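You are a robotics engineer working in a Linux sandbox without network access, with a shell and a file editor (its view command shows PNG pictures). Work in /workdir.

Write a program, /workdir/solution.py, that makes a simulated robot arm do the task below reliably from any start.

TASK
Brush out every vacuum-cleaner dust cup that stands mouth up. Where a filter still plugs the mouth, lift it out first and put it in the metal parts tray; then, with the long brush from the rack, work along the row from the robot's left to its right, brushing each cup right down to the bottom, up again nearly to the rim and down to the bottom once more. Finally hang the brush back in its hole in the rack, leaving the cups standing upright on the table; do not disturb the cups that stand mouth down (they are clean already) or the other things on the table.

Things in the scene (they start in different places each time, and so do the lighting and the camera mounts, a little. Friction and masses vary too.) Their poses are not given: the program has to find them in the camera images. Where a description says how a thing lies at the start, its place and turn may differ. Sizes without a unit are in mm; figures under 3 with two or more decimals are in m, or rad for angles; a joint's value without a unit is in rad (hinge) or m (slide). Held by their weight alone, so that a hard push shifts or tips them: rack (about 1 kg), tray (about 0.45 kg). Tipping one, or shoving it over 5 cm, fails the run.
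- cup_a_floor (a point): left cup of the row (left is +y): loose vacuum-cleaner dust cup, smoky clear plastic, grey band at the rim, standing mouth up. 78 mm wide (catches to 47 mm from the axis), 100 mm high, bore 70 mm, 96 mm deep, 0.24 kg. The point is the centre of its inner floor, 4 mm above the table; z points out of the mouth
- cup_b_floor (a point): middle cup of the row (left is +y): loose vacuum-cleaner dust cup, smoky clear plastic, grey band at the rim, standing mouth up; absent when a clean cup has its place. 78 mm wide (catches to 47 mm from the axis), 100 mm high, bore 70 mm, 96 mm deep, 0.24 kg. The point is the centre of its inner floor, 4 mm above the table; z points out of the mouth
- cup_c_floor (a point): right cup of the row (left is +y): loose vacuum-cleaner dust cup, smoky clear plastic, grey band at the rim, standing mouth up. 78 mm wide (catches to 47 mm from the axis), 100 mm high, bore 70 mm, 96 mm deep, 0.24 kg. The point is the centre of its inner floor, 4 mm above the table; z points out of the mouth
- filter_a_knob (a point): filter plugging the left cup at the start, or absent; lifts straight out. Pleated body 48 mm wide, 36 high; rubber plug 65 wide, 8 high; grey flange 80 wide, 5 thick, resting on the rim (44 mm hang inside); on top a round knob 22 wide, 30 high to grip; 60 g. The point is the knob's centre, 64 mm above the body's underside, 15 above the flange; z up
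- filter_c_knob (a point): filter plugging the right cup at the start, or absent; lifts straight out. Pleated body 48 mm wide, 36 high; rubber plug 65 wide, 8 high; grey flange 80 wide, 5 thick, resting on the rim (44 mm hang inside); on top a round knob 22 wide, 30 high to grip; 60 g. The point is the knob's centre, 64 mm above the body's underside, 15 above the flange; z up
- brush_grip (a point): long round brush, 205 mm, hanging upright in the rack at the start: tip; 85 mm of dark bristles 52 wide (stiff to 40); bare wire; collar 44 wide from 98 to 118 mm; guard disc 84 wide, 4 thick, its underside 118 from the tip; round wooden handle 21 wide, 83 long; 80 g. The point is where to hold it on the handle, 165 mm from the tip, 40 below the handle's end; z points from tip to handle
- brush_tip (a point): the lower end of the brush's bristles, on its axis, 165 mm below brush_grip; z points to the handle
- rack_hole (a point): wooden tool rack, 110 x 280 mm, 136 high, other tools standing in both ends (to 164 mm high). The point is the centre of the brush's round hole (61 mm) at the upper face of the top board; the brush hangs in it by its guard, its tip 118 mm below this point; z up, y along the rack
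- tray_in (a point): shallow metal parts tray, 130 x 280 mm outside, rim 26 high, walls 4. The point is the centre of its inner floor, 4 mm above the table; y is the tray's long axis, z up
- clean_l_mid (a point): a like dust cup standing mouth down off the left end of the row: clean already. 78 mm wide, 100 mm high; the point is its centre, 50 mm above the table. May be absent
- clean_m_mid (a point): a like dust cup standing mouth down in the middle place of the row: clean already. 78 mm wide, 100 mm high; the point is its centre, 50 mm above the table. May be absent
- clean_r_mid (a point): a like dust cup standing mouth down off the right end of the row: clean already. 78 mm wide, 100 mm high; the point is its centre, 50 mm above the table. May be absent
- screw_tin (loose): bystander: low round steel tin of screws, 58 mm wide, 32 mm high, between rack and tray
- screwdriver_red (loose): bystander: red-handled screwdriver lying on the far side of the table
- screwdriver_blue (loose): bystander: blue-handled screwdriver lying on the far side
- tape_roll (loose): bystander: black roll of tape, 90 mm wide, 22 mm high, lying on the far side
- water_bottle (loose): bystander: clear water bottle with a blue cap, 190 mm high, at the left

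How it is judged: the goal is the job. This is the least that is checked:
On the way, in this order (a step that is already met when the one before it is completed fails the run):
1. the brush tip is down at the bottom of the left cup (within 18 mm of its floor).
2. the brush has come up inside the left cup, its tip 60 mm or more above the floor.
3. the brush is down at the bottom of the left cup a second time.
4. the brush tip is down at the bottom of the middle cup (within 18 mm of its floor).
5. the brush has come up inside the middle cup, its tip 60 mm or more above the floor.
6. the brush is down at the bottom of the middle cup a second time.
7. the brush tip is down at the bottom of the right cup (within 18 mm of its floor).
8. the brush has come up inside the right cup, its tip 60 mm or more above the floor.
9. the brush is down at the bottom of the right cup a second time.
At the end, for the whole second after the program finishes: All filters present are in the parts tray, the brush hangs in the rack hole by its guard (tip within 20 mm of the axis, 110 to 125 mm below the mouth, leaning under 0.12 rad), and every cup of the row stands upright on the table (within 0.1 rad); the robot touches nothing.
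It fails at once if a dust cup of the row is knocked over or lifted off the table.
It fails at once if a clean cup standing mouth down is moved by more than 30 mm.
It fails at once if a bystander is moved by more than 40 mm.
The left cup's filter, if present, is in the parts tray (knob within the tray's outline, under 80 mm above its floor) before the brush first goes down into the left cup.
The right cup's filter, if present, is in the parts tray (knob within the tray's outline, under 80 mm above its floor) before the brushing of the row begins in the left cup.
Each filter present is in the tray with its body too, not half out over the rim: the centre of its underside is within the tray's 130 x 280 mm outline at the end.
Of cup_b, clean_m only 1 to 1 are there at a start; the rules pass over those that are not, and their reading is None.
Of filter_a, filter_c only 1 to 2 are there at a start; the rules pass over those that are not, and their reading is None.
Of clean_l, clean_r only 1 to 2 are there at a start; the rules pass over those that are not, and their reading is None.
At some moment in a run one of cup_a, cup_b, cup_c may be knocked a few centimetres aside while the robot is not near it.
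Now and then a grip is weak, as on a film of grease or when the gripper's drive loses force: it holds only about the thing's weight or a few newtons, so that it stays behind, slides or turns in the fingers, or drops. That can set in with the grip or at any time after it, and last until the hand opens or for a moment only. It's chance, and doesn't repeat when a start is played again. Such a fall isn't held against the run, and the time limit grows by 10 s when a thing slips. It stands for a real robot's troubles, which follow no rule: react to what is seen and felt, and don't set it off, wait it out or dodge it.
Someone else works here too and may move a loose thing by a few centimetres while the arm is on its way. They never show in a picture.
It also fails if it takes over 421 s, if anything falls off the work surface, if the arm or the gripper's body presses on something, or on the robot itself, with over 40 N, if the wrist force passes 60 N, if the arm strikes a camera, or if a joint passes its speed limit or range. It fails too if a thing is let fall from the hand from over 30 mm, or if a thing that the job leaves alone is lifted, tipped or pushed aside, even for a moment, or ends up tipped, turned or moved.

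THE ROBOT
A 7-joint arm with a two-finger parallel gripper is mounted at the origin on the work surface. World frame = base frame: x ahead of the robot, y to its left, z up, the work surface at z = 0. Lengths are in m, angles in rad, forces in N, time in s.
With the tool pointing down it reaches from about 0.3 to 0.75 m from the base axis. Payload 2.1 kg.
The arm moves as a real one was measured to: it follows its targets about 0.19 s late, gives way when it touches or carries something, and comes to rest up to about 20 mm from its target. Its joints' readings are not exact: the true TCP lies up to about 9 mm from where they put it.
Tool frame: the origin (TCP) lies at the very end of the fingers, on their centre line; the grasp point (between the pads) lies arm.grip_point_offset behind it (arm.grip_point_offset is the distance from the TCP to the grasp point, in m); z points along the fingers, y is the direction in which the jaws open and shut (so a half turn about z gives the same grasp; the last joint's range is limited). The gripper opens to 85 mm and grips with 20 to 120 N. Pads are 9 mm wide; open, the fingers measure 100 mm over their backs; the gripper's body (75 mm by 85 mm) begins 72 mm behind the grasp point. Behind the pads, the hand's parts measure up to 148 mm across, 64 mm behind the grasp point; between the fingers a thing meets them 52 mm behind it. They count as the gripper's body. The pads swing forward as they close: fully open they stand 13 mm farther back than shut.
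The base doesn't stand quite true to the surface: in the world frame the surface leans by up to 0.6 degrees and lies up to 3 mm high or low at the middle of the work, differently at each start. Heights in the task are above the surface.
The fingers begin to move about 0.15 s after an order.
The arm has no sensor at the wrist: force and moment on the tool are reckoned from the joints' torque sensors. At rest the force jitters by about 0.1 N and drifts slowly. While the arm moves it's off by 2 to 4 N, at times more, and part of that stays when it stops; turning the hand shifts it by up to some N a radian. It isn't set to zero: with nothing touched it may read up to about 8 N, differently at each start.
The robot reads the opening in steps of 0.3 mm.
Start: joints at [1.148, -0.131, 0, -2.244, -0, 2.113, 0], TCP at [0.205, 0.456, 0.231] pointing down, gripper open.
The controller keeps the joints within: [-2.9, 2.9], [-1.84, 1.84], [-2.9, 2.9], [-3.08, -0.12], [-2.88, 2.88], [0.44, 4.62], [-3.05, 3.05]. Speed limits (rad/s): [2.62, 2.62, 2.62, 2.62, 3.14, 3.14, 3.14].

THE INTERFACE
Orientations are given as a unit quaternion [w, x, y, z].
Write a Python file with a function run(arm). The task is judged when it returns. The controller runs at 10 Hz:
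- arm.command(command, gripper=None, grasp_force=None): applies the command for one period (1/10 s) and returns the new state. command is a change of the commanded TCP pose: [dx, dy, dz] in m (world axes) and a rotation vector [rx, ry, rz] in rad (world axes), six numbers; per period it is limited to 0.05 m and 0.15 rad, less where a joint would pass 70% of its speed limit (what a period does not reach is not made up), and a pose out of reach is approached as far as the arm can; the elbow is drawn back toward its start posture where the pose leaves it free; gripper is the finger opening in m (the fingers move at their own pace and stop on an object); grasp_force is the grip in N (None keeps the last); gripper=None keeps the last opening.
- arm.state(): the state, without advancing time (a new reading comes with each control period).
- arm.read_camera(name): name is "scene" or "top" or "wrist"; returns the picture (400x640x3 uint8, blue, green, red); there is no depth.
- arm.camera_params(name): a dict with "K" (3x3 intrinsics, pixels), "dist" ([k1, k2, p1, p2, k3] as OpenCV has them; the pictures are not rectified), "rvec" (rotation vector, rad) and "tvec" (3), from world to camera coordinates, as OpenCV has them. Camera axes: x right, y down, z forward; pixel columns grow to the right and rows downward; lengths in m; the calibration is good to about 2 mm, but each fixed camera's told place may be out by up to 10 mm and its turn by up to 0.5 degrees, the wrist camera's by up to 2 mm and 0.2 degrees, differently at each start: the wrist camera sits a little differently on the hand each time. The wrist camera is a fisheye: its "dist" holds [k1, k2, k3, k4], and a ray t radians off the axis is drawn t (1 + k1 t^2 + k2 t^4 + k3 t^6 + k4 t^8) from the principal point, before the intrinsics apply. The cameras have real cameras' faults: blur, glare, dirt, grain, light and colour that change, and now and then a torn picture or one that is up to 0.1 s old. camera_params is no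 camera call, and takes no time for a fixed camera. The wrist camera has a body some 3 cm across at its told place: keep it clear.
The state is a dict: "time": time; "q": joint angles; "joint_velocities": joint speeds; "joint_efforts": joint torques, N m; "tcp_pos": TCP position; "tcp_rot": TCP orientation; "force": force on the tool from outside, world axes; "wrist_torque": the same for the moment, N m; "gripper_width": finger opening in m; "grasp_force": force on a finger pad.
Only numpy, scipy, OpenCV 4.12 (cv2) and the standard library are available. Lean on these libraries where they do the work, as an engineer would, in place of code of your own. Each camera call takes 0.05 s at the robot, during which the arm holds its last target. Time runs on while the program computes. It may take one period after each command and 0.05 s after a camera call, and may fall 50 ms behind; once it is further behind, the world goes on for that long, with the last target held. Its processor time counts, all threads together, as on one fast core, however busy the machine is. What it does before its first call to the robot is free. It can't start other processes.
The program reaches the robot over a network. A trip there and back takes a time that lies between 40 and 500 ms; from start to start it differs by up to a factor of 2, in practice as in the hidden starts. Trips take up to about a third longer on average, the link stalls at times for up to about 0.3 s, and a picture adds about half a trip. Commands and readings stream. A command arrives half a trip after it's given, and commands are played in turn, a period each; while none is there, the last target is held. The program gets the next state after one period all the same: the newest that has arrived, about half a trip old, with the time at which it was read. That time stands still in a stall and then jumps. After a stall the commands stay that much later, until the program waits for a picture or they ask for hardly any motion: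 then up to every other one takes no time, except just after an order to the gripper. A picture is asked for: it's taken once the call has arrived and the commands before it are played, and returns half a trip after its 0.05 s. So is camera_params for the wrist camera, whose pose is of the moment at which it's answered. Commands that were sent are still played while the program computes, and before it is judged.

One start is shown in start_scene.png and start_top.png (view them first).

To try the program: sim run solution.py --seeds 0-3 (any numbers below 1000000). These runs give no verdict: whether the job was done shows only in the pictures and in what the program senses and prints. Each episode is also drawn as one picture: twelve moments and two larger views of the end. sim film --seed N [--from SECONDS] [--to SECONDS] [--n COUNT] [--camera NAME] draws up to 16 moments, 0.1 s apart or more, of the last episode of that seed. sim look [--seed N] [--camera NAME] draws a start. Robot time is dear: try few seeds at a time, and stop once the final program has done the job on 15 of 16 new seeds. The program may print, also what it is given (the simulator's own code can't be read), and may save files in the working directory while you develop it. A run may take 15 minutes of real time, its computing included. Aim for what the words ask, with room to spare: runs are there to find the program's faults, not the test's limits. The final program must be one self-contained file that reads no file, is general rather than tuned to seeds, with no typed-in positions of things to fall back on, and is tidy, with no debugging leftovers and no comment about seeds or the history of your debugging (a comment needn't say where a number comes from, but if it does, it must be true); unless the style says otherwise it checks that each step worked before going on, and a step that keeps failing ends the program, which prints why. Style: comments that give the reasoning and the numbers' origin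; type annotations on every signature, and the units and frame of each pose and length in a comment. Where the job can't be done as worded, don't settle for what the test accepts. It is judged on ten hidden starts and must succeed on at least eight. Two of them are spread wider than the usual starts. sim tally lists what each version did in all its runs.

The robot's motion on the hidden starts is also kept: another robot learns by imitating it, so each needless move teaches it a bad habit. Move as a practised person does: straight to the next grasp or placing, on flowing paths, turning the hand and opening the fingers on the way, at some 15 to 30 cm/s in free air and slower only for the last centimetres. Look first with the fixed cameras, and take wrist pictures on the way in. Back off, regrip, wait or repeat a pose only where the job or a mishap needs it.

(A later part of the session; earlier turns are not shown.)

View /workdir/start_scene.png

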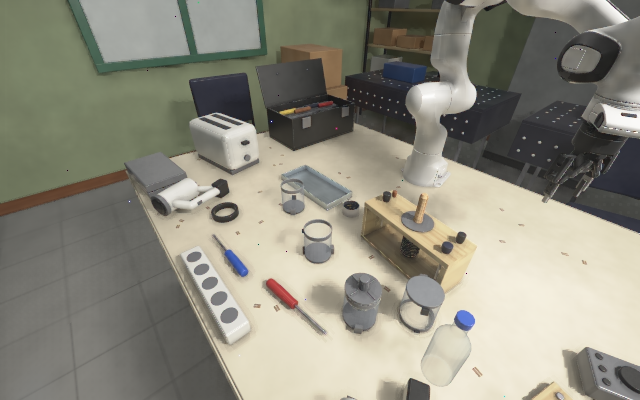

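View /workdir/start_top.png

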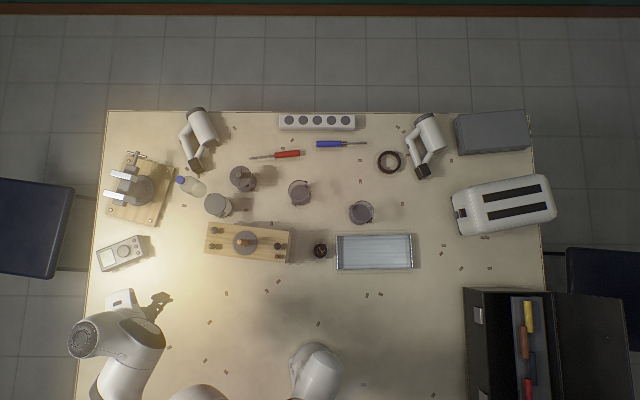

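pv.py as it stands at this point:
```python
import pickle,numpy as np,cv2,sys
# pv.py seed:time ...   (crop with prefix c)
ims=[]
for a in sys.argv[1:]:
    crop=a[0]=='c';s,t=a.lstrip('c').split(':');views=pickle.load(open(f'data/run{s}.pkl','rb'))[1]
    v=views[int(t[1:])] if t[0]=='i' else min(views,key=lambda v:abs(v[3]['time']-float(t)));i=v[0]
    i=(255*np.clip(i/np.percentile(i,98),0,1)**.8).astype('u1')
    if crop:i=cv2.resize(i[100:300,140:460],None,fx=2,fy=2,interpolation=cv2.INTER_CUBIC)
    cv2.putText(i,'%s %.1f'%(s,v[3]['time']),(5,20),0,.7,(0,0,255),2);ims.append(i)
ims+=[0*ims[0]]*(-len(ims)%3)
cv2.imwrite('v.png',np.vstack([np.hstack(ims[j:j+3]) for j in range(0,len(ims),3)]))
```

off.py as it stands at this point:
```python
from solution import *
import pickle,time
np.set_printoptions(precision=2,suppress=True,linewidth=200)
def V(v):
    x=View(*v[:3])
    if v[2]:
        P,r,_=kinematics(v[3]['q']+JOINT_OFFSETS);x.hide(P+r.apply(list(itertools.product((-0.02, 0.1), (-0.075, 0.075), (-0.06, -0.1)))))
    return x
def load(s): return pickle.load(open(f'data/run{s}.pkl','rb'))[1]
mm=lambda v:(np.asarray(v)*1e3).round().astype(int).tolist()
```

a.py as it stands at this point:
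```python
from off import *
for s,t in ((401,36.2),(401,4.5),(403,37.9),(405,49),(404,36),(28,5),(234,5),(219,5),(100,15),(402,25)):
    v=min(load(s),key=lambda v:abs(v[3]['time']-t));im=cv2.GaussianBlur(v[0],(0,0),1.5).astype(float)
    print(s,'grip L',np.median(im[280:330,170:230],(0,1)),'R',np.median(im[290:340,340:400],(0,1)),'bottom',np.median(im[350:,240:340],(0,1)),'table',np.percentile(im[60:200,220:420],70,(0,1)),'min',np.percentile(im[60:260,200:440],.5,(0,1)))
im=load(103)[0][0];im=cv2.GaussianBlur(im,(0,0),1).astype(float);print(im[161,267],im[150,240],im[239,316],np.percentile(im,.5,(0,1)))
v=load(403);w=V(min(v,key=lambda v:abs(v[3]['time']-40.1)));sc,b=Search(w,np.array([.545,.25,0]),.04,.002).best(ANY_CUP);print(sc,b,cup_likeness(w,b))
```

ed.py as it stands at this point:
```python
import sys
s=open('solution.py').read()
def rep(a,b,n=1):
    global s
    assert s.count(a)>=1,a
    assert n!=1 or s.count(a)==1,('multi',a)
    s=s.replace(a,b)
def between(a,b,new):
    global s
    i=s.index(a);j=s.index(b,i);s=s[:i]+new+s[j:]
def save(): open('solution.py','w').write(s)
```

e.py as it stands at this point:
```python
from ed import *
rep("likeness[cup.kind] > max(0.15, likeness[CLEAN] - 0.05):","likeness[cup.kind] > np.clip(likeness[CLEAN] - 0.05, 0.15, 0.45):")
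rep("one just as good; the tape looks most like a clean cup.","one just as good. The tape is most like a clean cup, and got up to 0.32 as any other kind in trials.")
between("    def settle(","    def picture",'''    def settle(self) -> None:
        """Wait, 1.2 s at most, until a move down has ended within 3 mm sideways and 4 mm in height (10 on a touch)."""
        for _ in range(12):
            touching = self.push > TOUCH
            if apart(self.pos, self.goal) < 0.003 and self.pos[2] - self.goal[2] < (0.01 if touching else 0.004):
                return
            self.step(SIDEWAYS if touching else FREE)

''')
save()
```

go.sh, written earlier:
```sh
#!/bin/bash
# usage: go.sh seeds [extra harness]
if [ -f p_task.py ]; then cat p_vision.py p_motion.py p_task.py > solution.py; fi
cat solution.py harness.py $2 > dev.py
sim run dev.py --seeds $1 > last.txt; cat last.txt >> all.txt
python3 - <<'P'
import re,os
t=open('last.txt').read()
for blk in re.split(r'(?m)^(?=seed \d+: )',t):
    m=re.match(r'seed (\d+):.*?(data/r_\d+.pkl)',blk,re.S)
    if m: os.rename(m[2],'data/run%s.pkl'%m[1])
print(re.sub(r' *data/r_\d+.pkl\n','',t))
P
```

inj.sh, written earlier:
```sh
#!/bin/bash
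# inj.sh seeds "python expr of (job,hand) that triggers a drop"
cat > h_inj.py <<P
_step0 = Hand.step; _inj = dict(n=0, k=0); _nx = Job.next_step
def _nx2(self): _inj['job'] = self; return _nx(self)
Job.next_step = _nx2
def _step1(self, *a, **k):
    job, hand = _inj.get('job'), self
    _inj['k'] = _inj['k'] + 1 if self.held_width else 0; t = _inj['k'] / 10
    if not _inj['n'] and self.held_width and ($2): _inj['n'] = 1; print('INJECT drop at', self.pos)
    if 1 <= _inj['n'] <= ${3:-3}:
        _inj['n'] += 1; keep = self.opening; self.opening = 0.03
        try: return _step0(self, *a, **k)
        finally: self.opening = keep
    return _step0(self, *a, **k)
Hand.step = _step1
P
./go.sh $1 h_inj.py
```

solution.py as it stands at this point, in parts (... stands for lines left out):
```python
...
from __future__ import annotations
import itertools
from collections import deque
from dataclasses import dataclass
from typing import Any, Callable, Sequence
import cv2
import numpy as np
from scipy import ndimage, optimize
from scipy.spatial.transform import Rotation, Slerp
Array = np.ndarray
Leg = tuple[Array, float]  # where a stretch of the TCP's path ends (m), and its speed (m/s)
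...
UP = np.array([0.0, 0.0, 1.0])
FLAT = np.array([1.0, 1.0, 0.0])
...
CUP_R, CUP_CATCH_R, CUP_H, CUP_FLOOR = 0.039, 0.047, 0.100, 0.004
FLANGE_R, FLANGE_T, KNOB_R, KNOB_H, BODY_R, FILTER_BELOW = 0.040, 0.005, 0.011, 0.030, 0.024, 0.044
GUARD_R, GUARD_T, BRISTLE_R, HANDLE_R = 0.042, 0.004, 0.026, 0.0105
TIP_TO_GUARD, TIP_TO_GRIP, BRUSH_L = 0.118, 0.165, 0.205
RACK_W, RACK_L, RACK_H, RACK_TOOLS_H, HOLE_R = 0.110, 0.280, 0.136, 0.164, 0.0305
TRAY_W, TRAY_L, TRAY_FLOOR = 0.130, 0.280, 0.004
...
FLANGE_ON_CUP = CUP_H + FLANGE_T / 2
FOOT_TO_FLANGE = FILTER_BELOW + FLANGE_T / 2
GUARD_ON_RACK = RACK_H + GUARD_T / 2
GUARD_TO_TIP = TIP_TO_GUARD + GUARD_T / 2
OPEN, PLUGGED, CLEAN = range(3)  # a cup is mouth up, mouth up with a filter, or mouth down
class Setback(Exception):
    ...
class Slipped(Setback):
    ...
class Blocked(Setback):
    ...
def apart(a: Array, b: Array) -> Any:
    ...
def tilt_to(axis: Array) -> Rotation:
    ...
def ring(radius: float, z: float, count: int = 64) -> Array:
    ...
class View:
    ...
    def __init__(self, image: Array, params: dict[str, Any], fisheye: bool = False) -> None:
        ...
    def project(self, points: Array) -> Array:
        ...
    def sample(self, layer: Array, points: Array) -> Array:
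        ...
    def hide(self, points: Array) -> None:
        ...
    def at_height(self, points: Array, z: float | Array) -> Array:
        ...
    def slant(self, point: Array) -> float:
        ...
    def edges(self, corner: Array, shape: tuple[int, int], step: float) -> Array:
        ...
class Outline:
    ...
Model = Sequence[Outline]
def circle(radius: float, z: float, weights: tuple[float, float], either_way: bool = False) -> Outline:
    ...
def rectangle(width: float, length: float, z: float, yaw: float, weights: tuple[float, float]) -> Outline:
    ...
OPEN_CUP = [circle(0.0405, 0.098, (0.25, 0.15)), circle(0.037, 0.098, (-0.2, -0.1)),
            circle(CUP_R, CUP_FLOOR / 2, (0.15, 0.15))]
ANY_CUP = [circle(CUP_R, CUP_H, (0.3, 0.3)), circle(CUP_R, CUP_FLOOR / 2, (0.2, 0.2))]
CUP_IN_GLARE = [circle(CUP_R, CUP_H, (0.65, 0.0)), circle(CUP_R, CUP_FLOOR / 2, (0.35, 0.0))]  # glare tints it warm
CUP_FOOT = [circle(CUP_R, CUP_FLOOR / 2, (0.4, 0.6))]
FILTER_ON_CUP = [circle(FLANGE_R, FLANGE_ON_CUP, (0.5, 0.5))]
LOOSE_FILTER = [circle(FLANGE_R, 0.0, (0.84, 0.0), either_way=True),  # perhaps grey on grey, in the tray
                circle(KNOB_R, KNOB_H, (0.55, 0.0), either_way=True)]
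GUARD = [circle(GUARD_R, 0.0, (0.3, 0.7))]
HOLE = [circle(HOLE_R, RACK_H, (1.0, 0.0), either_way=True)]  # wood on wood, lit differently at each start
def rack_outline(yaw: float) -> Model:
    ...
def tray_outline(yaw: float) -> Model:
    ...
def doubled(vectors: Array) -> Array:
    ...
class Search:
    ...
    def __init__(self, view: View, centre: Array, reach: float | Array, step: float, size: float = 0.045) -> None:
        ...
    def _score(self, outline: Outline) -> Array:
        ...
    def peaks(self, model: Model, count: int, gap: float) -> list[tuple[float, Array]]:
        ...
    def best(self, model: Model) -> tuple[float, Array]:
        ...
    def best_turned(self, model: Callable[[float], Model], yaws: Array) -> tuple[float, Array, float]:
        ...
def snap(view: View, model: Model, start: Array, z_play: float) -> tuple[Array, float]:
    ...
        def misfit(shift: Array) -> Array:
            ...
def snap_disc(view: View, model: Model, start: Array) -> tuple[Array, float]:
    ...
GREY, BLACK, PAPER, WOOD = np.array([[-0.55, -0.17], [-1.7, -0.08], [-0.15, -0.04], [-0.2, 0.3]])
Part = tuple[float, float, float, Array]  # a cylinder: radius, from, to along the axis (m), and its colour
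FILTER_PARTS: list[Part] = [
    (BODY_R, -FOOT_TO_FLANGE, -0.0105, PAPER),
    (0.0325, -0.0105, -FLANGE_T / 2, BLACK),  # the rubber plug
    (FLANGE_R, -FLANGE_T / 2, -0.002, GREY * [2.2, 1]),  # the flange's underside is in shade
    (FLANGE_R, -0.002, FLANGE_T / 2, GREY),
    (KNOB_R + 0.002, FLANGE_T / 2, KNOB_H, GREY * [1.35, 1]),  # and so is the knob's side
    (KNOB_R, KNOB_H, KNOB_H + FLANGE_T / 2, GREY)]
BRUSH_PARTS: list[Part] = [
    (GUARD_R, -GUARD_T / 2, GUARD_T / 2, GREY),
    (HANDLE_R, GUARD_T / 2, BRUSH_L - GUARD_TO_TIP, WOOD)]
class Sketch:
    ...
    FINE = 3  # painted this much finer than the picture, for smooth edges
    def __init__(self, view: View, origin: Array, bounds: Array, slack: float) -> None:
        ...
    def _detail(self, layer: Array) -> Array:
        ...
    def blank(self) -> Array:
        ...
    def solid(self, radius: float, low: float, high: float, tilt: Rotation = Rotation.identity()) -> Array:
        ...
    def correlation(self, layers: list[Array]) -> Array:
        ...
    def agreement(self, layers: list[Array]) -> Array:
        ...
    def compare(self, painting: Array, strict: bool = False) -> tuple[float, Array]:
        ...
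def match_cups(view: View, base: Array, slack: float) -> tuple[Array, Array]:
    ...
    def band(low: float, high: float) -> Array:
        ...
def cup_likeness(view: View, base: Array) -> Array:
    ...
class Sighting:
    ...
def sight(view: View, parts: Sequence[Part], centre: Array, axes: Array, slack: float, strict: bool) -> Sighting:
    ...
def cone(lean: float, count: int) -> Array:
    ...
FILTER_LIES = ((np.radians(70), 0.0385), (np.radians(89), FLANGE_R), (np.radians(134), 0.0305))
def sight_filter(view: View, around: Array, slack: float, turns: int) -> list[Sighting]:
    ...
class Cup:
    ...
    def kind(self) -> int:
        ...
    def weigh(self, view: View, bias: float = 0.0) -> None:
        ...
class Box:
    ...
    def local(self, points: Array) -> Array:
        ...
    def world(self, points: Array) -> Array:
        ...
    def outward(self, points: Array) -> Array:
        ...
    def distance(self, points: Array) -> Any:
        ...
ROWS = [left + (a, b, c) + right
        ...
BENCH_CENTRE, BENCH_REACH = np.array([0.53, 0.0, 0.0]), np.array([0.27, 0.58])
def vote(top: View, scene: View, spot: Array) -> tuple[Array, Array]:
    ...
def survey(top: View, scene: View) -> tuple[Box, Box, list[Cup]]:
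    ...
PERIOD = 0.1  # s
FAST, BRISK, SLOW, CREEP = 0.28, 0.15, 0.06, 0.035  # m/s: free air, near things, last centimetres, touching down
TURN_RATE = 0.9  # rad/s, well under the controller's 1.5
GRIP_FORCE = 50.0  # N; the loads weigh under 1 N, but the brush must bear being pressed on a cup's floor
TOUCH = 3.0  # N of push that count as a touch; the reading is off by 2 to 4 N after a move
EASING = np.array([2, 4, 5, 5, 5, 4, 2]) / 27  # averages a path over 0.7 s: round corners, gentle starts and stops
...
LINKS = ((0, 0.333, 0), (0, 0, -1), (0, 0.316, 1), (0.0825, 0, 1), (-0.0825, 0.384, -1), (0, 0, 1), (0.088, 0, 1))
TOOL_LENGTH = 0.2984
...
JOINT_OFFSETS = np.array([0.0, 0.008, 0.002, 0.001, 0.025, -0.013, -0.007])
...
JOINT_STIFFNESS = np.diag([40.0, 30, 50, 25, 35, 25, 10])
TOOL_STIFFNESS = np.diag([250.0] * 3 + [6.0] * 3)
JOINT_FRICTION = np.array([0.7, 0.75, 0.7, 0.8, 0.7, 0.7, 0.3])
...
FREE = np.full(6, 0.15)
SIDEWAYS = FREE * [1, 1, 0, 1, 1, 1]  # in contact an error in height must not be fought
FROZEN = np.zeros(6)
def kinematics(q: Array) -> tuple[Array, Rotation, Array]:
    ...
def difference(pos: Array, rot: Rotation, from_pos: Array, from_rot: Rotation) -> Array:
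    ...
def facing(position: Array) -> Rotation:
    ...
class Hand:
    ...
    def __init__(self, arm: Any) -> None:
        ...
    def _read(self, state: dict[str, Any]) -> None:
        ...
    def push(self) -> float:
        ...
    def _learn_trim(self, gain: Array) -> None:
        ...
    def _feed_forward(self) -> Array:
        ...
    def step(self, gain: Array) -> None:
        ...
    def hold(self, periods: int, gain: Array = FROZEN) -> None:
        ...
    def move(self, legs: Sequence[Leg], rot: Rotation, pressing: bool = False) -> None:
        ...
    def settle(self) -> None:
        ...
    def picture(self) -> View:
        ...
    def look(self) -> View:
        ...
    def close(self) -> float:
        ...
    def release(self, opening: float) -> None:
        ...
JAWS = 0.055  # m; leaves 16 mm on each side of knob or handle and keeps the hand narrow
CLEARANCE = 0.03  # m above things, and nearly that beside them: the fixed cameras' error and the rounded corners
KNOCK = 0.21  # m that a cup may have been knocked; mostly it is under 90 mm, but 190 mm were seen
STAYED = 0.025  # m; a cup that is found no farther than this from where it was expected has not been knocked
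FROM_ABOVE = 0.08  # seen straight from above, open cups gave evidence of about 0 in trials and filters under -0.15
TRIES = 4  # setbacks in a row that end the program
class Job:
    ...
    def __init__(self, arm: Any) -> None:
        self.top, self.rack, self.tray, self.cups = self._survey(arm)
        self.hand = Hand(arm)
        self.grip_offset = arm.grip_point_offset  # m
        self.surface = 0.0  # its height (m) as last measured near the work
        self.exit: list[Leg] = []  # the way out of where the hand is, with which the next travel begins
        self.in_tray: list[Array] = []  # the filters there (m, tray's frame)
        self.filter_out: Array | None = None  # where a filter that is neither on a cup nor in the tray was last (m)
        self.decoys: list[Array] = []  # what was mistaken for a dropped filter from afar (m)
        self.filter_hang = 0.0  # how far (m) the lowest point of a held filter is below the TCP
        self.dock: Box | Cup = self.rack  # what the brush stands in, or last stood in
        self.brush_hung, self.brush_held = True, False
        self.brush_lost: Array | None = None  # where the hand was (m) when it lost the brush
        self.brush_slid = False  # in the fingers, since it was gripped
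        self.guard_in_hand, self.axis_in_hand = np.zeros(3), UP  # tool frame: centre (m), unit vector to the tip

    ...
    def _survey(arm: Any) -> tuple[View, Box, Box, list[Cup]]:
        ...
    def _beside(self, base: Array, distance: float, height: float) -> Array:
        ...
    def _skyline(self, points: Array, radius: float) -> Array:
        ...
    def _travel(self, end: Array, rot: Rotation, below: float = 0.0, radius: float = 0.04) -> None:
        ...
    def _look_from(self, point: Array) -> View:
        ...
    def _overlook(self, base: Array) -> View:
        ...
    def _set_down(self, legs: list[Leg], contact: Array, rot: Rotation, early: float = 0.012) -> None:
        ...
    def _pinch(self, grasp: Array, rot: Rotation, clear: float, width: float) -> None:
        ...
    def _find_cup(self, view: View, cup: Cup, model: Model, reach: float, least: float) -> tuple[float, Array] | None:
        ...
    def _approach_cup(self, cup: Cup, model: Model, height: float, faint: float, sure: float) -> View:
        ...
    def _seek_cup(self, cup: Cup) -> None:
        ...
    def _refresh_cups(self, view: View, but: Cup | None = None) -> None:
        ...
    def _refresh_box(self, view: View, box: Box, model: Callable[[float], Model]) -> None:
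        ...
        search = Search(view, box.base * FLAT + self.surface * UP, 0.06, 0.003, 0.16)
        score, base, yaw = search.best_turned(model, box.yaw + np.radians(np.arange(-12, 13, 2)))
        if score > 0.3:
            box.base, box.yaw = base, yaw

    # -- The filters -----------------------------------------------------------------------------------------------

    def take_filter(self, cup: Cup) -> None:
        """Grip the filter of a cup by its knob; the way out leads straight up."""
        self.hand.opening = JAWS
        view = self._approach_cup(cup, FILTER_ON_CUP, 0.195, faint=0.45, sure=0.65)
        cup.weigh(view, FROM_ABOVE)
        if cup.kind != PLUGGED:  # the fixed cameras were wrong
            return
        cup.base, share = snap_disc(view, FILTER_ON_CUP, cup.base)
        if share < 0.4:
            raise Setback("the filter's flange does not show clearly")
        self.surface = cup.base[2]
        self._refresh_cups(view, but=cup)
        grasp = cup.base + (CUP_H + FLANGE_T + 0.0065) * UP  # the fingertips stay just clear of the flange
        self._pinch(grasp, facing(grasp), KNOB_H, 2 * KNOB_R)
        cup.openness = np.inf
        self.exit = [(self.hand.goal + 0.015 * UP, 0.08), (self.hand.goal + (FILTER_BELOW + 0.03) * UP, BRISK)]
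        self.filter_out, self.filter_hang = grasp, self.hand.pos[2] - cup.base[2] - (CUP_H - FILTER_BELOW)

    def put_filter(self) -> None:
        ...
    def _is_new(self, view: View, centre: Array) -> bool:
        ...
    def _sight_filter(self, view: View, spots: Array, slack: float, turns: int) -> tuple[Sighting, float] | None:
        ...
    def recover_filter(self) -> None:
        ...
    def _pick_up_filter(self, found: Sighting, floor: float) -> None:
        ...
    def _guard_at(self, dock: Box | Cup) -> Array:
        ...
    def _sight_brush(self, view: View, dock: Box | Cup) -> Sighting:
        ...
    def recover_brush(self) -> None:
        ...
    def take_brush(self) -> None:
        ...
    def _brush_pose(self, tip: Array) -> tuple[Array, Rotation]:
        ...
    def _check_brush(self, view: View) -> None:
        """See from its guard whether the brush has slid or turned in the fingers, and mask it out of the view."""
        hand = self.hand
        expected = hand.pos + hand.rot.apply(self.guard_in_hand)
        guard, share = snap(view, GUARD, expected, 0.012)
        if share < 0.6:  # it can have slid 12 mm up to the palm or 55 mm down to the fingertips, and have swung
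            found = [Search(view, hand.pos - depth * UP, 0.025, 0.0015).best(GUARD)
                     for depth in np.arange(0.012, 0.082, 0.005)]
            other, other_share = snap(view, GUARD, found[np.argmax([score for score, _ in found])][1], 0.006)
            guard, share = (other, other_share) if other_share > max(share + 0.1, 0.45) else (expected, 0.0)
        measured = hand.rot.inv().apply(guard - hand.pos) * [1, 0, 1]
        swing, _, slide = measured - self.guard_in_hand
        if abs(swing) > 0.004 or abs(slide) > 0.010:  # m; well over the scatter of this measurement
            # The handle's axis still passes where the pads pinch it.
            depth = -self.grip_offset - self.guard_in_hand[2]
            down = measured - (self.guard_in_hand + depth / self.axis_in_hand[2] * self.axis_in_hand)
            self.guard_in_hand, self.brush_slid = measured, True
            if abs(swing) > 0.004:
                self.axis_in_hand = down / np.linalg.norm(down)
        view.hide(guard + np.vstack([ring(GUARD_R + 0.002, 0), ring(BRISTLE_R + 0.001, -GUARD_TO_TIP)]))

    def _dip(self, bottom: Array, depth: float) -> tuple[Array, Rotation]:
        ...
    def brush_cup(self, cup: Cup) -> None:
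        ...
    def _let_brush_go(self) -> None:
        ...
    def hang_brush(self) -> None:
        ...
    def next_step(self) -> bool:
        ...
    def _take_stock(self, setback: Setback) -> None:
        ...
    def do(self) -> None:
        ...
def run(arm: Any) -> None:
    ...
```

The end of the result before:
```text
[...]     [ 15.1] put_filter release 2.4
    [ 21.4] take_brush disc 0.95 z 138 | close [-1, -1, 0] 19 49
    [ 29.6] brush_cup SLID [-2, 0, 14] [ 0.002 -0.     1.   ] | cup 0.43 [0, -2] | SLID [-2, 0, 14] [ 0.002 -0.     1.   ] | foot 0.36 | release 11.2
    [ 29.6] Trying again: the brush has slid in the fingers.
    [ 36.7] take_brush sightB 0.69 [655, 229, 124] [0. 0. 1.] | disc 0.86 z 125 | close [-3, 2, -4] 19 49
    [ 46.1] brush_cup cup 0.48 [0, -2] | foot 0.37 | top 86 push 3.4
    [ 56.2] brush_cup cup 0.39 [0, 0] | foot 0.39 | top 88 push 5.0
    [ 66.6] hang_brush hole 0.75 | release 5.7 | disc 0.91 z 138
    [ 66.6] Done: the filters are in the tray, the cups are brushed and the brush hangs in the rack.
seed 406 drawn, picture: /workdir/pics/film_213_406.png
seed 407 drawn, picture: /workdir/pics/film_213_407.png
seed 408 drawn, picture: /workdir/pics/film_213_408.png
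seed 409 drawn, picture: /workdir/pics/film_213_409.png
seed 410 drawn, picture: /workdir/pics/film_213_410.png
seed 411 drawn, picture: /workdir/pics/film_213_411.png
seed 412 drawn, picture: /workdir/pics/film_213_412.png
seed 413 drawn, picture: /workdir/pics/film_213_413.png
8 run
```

```bash
cd /workdir && python3 pv.py c413:24.5 c413:28 c413:39; cat > a.py <<'P'
from off import *
for s in list(range(400,414))+[100,101,102,103,203,219,234,8,27]:
    out=[]
    for v in load(s)[2:]:
        P,r,_=kinematics(v[3]['q']+JOINT_OFFSETS)
        if v[3]['gripper_width']<.03 and v[3]['time']>17:
            w=V(v);g,sh=snap(w,GUARD,P+r.apply([0,0,.0236]),.012)
            if sh>.3 and (P[2]>.25 or .13<P[2]<.165): m=r.inv().apply(g-P)*1e3;out.append('%.0f,%.0f%s'%(m[0],m[2],'' if sh>.6 else '?'))
    print(s,*out)
P
python3 a.py
```

View /workdir/v.png

```text
400 1,25 1,25 0,22 0,25 0,23
401 -0,23 0,23 -1,22 -1,23 -1,23
402 2,24 1,24 1,23 -2,25 1,23
403 -3,22 -3,23 -3,23 -4,22 -3,21 -2,23 -2,25 -2,24 -2,24 -3,24
404 0,25 1,26 0,25 1,24 -0,25
405 -0,25 -0,26 -0,25 -0,25 -1,24 -0,24 -1,25
406 -2,23 -1,23 -2,22 -2,22 -3,17 -1,24 -1,23
407 0,26 0,26 0,25 -1,24 0,25 -0,25 0,26 -0,25
408 -1,18 -0,21 -1,21 -0,23 0,22
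409 -2,22 -2,22 -1,22 -1,24 -1,23 -1,25 -1,24
410 0,23 0,23 0,23 -1,24 -0,22 0,23 -0,23
411 -1,25 -1,24 -1,19 -1,20 -4,16
412 1,23 1,24 1,21 1,24 1,23 1,24 1,23
413 -2,12 0,24 -3,15 -2,20 -3,16 -3,22 -2,20
100 1,28 1,29 1,28 -1,29 1,29 0,28 1,29
101 -0,20 1,25 1,23 0,25 1,24
102 -1,25 0,25 -0,26 -1,25 -0,26
103 4,24 0,24 3,23 3,24 4,23 -0,24? 4,23
203 4,22 1,23 5,24 2,25 5,25 2,27 5,25
219 1,25 1,23 1,24 -0,23 2,26
234 2,21 3,19 3,21 3,21 4,22 3,22 3,21 3,21
8 -1,21 -0,25 -0,25 -1,25 -1,25 0,26 -1,25
27 -3,24 -3,26 -4,23 -3,24 -3,25 -4,26 -4,24
```

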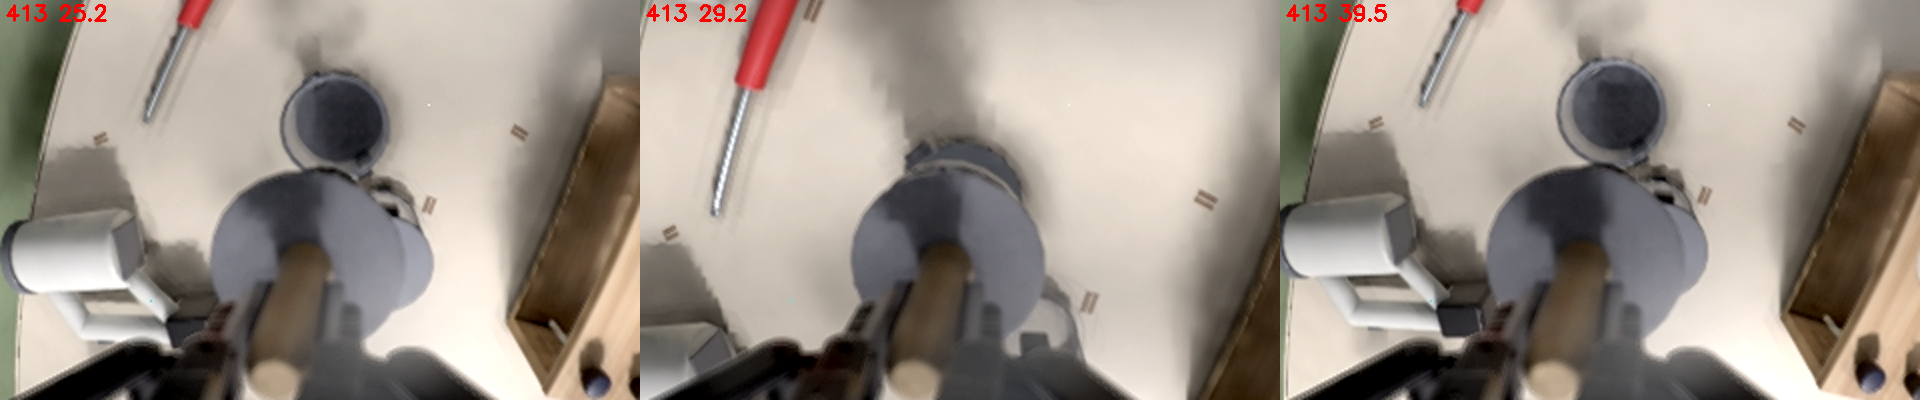

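```bash
cd /workdir && cat > e.py <<'P'
from ed import *
between("        if abs(swing) > 0.004 or abs(slide)","            # The handle's axis","""        # Both limits (m) are twice the scatter of this measurement. A slide toward the palm is left out: it is short
        # and harmless, and grey things behind the guard feign one.
        swung = abs(swing) > 0.006
        if swung or slide > 0.010:
""")
rep("            if abs(swing) > 0.004:\n","            if swung:\n")
save()
P
python3 e.py; sed -n '/def _check_brush/,/def _dip/p' solution.py; python3 -m pyflakes solution.py 2>&1 | head; for n in $(grep -oE "\b[A-Z][A-Z_]{2,}\b" solution.py | sort -u); do c=$(grep -cE "\b$n\b" solution.py); [ $c -lt 2 ] && echo unused $n; done; grep -oE "def \w+" solution.py | cut -c5- | sort -u | while read n; do c=$(grep -cE "\b$n\b" solution.py); [ $c -lt 2 ] && echo unusedfn $n; done; grep -n -i "seed\|debug" solution.py
```

```text
    def _check_brush(self, view: View) -> None:
        """See from its guard whether the brush has slid or turned in the fingers, and mask it out of the view."""
        hand = self.hand
        expected = hand.pos + hand.rot.apply(self.guard_in_hand)
        guard, share = snap(view, GUARD, expected, 0.012)
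        if share < 0.6:  # it can have slid 12 mm up to the palm or 55 mm down to the fingertips, and have swung
            found = [Search(view, hand.pos - depth * UP, 0.025, 0.0015).best(GUARD)
                     for depth in np.arange(0.012, 0.082, 0.005)]
            other, other_share = snap(view, GUARD, found[np.argmax([score for score, _ in found])][1], 0.006)
            guard, share = (other, other_share) if other_share > max(share + 0.1, 0.45) else (expected, 0.0)
        measured = hand.rot.inv().apply(guard - hand.pos) * [1, 0, 1]
        swing, _, slide = measured - self.guard_in_hand
        # Both limits (m) are twice the scatter of this measurement. A slide toward the palm is left out: it is short
        # and harmless, and grey things behind the guard feign one.
        swung = abs(swing) > 0.006
        if swung or slide > 0.010:
            # The handle's axis still passes where the pads pinch it.
            depth = -self.grip_offset - self.guard_in_hand[2]
            down = measured - (self.guard_in_hand + depth / self.axis_in_hand[2] * self.axis_in_hand)
            self.guard_in_hand, self.brush_slid = measured, True
            if swung:
                self.axis_in_hand = down / np.linalg.norm(down)
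        view.hide(guard + np.vstack([ring(GUARD_R + 0.002, 0), ring(BRISTLE_R + 0.001, -GUARD_TO_TIP)]))

    def _dip(self, bottom: Array, depth: float) -> tuple[Array, Rotation]:
unused BORDER_REPLICATE
unused INTER_AREA
unused TM_CCOEFF_NORMED
unusedfn run
```

```bash
cd /workdir && ./inj.sh 409 "t>0.05" 14; ./inj.sh 411 "job.brush_held and t>0.05" 16; cat > h_off.py <<'P'
_dip0 = Job._dip; _o = []
def _dip1(self, bottom, depth):
    if not _o: _o.append(1); print('INJECT aim off'); bottom = bottom + [0.03, 0.02, 0]
    return _dip0(self, bottom, depth)
Job._dip = _dip1
P
./go.sh 402 h_off.py
```

```text
seed 409: ran (37.19 s, 16.57 s of it while the program computed)
  peaks (forces smoothed over 0.04 s; joint_speed as a share of its limit): {'wrist_N': 5.48, 'joint_speed': 0.52}
  printed:
    [  1.3] D[525, 232]-inf F[603, 149]-0.23 O[561, 7]0.46 O[593, -173]0.25 rack [435, 70] tray [435, -240]
    [  7.2] take_filter cup 0.84 [8, 6] | disc 0.92 z -1 | close [-1, 2, -3] 19 49
    [  7.2] INJECT drop at [0.611 0.159 0.107]
    [  9.2] put_filter 
    [  9.2] Trying again: the fingers have lost what they held.
    [ 16.4] recover_filter noF
    [ 16.4] Trying again: the dropped filter is not to be seen.
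    [ 27.6] recover_filter sightF 0.66 [790, -387, 37] [ 0.36  -0.868  0.342] | noF
    [ 27.6] Trying again: what seemed to be the dropped filter is something else.
    [ 35.8] recover_filter noF
    [ 35.8] Stopped: the dropped filter is not to be seen.
seed 409 drawn, picture: /workdir/pics/film_214_409.png
1 run

seed 411: ran (61.11 s, 1.17 s of it while the program computed)
  peaks (forces smoothed over 0.04 s; joint_speed as a share of its limit): {'wrist_N': 7.16, 'joint_speed': 0.26}; upsets: ['tray was moved 29 mm at 11.1 s', 'cup_a knocked at 14.4 s']
  printed:
    [  1.5] D[539, 400]-inf O[661, 198]0.24 D[573, 54]-0.70 F[647, -116]-0.23 D[568, -360]-inf rack [495, -180] tray [440, 260]
    [  8.1] take_filter cup 0.96 [8, -6] | disc 0.95 z 0 | close [0, 1, -1] 19 50
    [ 14.5] put_filter release 1.5
    [ 20.6] take_brush disc 1.0 z 137 | close [0, 2, -1] 19 49
    [ 20.6] INJECT drop at [ 0.505 -0.188  0.163]
    [ 22.9] brush_cup 
    [ 22.9] Trying again: the fingers have lost what they held.
    [ 25.8] recover_brush sightB 0.81 [503, -188, 137] [0. 0. 1.] | sightB 0.27 [609, -150, 123] [ 0.376 -0.101  0.921]
    [ 30.1] take_brush disc 1.0 z 137 | close [0, 0, 2] 19 49
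    [ 40.8] brush_cup cup 0.46 [-36, 6] | foot 0.36 | top 87 push 5.0
    [ 50.7] brush_cup cup 0.45 [-2, 0] | foot 0.31 | top 88 push 3.1
    [ 59.7] hang_brush hole 0.7 | release 2.7 | disc 0.92 z 137
    [ 59.7] Done: the filters are in the tray, the cups are brushed and the brush hangs in the rack.
seed 411 drawn, picture: /workdir/pics/film_215_411.png
1 run

seed 402: ran (57.67 s, 0.61 s of it while the program computed)
  peaks (forces smoothed over 0.04 s; joint_speed as a share of its limit): {'wrist_N': 15.43, 'joint_speed': 0.33}; upsets: ['tray was moved 20 mm at 2.9 s']
  printed:
    [  1.7] D[458, 391]-inf O[568, 114]0.06 D[639, 12]-0.66 F[652, -152]-0.17 D[542, -367]-inf rack [410, -95] tray [375, 215]
    [  8.9] take_filter cup 0.93 [12, -4] | disc 0.97 z 0 | close [0, 1, 0] 20 50
    [ 15.4] put_filter release -0.1
    [ 21.6] take_brush disc 1.0 z 138 | close [-1, 1, -1] 19 49
    [ 25.5] INJECT aim off
    [ 27.3] brush_cup cup 0.47 [8, -8]
    [ 27.3] Trying again: the hand has met something in its way.
    [ 36.0] brush_cup cup 0.45 [-2, -4] | foot 0.39 | top 87 push 6.3
    [ 46.5] brush_cup cup 0.43 [0, 4] | foot 0.4 | top 86 push 3.1
    [ 56.1] hang_brush hole 0.85 | release 7.1 | disc 0.89 z 137
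    [ 56.1] Done: the filters are in the tray, the cups are brushed and the brush hangs in the rack.
seed 402 drawn, picture: /workdir/pics/film_216_402.png
1 run
```

```bash
cd /workdir && python3 pv.py 409:i3 409:i4 409:i2; cat > a.py <<'P'
from off import *
vs=load(409)
for i in (3,4):
    w=V(vs[i]);b=np.array([.611,.159,0]);print(w.slant(b+.1*UP))
    for m in (FILTER_ON_CUP,ANY_CUP,OPEN_CUP):
        sc,p=Search(w,b,.03,.002).best(m);print(sc,p,cup_likeness(w,p))
P
python3 a.py; sed -n '/def recover_filter/,/Its look/p' solution.py
```

View /workdir/v.png

```text
0.49248410657121117
0.5644569993019104 [0.6  0.13 0.  ] [0.05 0.1  0.24]
0.4892946481704712 [0.61 0.15 0.  ] [0.4  0.5  0.36]
0.26718342304229736 [0.61 0.16 0.  ] [0.41 0.51 0.37]
0.8420453732033492
0.0 [0.58 0.13 0.  ] [0. 0. 0.]
0.03519769012928009 [0.6  0.13 0.  ] [0. 0. 0.]
0.026398267596960068 [0.6  0.13 0.  ] [0. 0. 0.]
    def recover_filter(self) -> None:
        """Find the filter that was lost and get it into the tray."""
        hand = self.hand
        hand.opening = JAWS
        view = self._overlook(self.filter_out)
        self._refresh_box(view, self.tray, tray_outline)
        for cup in self.cups:  # it may have stayed in its cup, or have dropped back
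            if cup.kind == OPEN and view.slant(cup.base + CUP_H * UP) < 0.9:
                found = self._find_cup(view, cup, FILTER_ON_CUP, 0.03, 0.5)
                likeness = cup_likeness(view, found[1]) if found else np.zeros(3)
                if likeness[PLUGGED] > max(0.35, likeness[OPEN] + 0.05):
                    cup.base, cup.cover, cup.openness, self.filter_out = found[1], PLUGGED, -1.0, None
                    return

        # Its look changes with the line of sight, so the surroundings are searched in squares of 12 cm.
```

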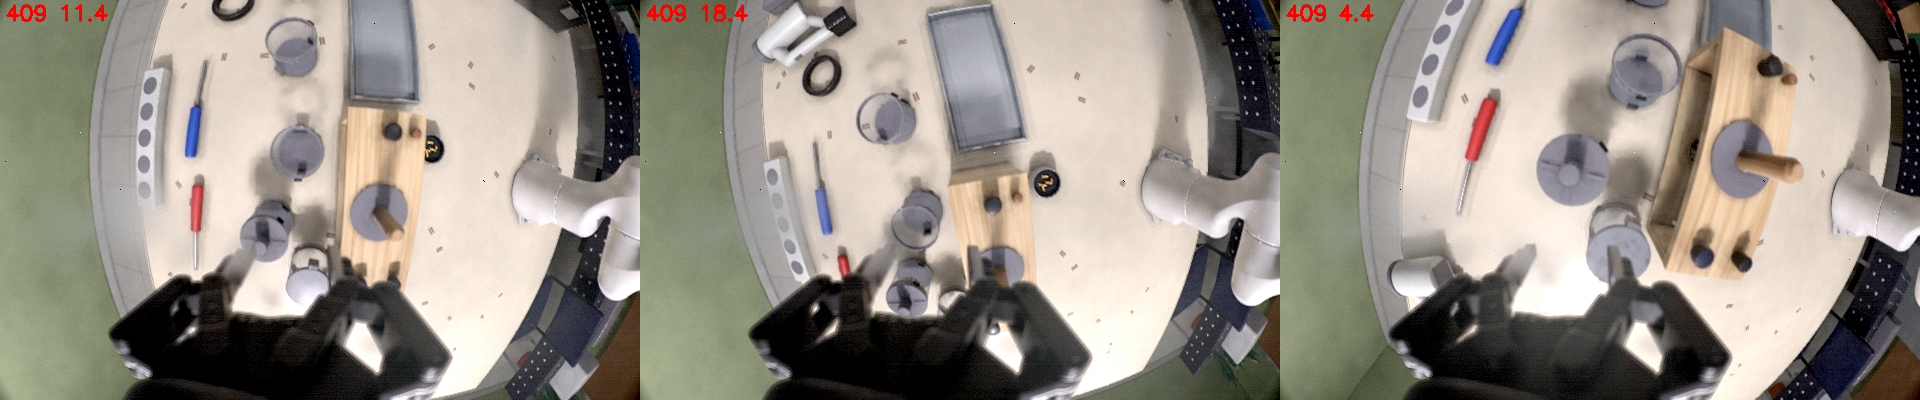

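```bash
cd /workdir && cat > e.py <<'P'
from ed import *
between("    def take_filter(","        if cup.kind != PLUGGED:",'''    def _inspect(self, cup: Cup) -> View:
        """Hover beside a cup with the empty hand, ready to grip, and see whether a filter plugs it."""
        self.hand.opening = JAWS
        view = self._approach_cup(cup, FILTER_ON_CUP, 0.195, faint=0.45, sure=0.65)
        cup.weigh(view, FROM_ABOVE)
        return view

    def take_filter(self, cup: Cup) -> None:
        """Grip the filter of a cup by its knob; the way out leads straight up."""
        view = self._inspect(cup)
''')
rep("        cup.openness = np.inf\n","        cup.openness, self.filter_home = np.inf, cup\n")
between("        hand = self.hand\n        hand.opening = JAWS\n        view = self._overlook(self.filter_out)","        # Its look changes",'''        if cup := self.filter_home:  # it may have stayed in its cup, or have dropped back
            cup.openness, self.filter_home = 0.001, None
            self._inspect(cup)
            if cup.kind == PLUGGED:
                self.filter_out = None
                return
            cup.openness = np.inf

        view = self._overlook(self.filter_out)
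        self._refresh_box(view, self.tray, tray_outline)
''')
rep("        self.decoys:","        self.filter_home: Cup | None = None  # the cup that it came from, until that has been looked into again\n        self.decoys:")
save()
P
python3 e.py; ./inj.sh 409 "t>0.05" 8; ./inj.sh 16,402 "t>1.3"
```

```text
seed 409: ran (66.68 s, 0.62 s of it while the program computed)
  peaks (forces smoothed over 0.04 s; joint_speed as a share of its limit): {'wrist_N': 7.8, 'joint_speed': 0.32}
  printed:
    [  1.3] D[525, 232]-inf F[603, 149]-0.23 O[561, 7]0.46 O[593, -173]0.25 rack [435, 70] tray [435, -240]
    [  7.2] take_filter cup 0.84 [8, 6] | disc 0.94 z -1 | close [-1, 2, -3] 19 49
    [  7.2] INJECT drop at [0.611 0.159 0.107]
    [  8.6] put_filter 
    [  8.6] Trying again: the fingers have lost what they held.
    [ 10.8] recover_filter cup 0.82 [-2, -2]
    [ 15.4] take_filter cup 0.8 [0, -2] | disc 0.92 z 0 | close [0, 3, -1] 19 49
    [ 21.7] put_filter release 2.2
    [ 27.4] take_brush disc 0.94 z 135 | close [0, 0, 0] 19 49
    [ 37.3] brush_cup cup 0.39 [2, -2] | foot 0.39 | top 88 push 3.7
    [ 46.4] brush_cup cup 0.43 [0, 4] | foot 0.37 | top 86 push 6.0
    [ 55.8] brush_cup cup 0.43 [0, 0] | foot 0.38 | top 87 push 4.5
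    [ 65.3] hang_brush hole 0.88 | release 6.7 | disc 0.92 z 134
    [ 65.3] Done: the filters are in the tray, the cups are brushed and the brush hangs in the rack.
seed 409 drawn, picture: /workdir/pics/film_217_409.png
1 run

seed 16: ran (76.43 s, 5.88 s of it while the program computed)
  peaks (forces smoothed over 0.04 s; joint_speed as a share of its limit): {'wrist_N': 8.73, 'joint_speed': 0.32}; upsets: ['tray was moved 20 mm at 3.7 s']
  printed:
    [  2.0] F[679, 180]-0.20 D[597, 57]-0.56 F[671, -73]-0.21 D[551, -361]-inf rack [460, -100] tray [515, 290]
    [  8.7] take_filter cup 0.9 [6, 10] | disc 0.91 z 3 | close [0, 0, -2] 19 50
    [ 10.0] INJECT drop at [0.688 0.195 0.142]
    [ 11.9] put_filter 
    [ 11.9] Trying again: the fingers have lost what they held.
    [ 24.8] recover_filter cup 0.93 [-2, -2] | sightF 0.87 [542, 306, 50] [0. 0. 1.] | sightF 0.71 [542, 310, 50] [0. 0. 1.]
    [ 31.0] take_filter cup 0.92 [4, 12] | disc 0.83 z 1 | close [2, 0, -3] 20 50
    [ 36.8] put_filter release -0.3
    [ 43.9] take_brush disc 0.92 z 141 | close [-1, 0, -3] 19 49
    [ 55.0] brush_cup cup 0.46 [0, 0] | foot 0.38 | top 87 push 4.0
    [ 65.2] brush_cup cup 0.47 [0, 0] | foot 0.39 | top 88 push 4.0
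    [ 74.9] hang_brush hole 0.74 | release 2.3 | disc 0.91 z 141
    [ 74.9] Done: the filters are in the tray, the cups are brushed and the brush hangs in the rack.
seed 402: ran (74.2 s, 7.36 s of it while the program computed)
  peaks (forces smoothed over 0.04 s; joint_speed as a share of its limit): {'wrist_N': 13.88, 'joint_speed': 0.39}; upsets: ['tray was moved 20 mm at 3.0 s']
  printed:
    [  1.7] D[458, 391]-inf O[568, 114]0.06 D[639, 12]-0.66 F[652, -152]-0.17 D[542, -367]-inf rack [410, -95] tray [375, 215]
    [  8.9] take_filter cup 0.93 [12, -4] | disc 0.98 z 1 | close [0, 1, 0] 20 50
    [ 10.2] INJECT drop at [ 0.666 -0.152  0.157]
    [ 11.2] put_filter 
    [ 11.2] Trying again: the fingers have lost what they held.
    [ 29.8] recover_filter cup 0.93 [2, 0] | sightF 0.88 [567, -157, 31] [ 0.665  0.275 -0.695] | sightF 0.89 [567, -159, 31] [ 0.695  0.186 -0.695] | close [-2, 2, 1] 45 52
    [ 36.4] put_filter release 2.5
    [ 42.6] take_brush disc 1.0 z 138 | close [-1, 1, -1] 19 49
    [ 53.3] brush_cup cup 0.48 [8, -8] | foot 0.44 | top 89 push 3.8
    [ 63.2] brush_cup cup 0.42 [0, 4] | foot 0.38 | top 82 push 5.3
    [ 72.7] hang_brush hole 0.88 | release 7.9 | disc 0.89 z 137
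    [ 72.7] Done: the filters are in the tray, the cups are brushed and the brush hangs in the rack.
seed 16 drawn, picture: /workdir/pics/film_219_16.png
seed 402 drawn, picture: /workdir/pics/film_219_402.png
2 run
```

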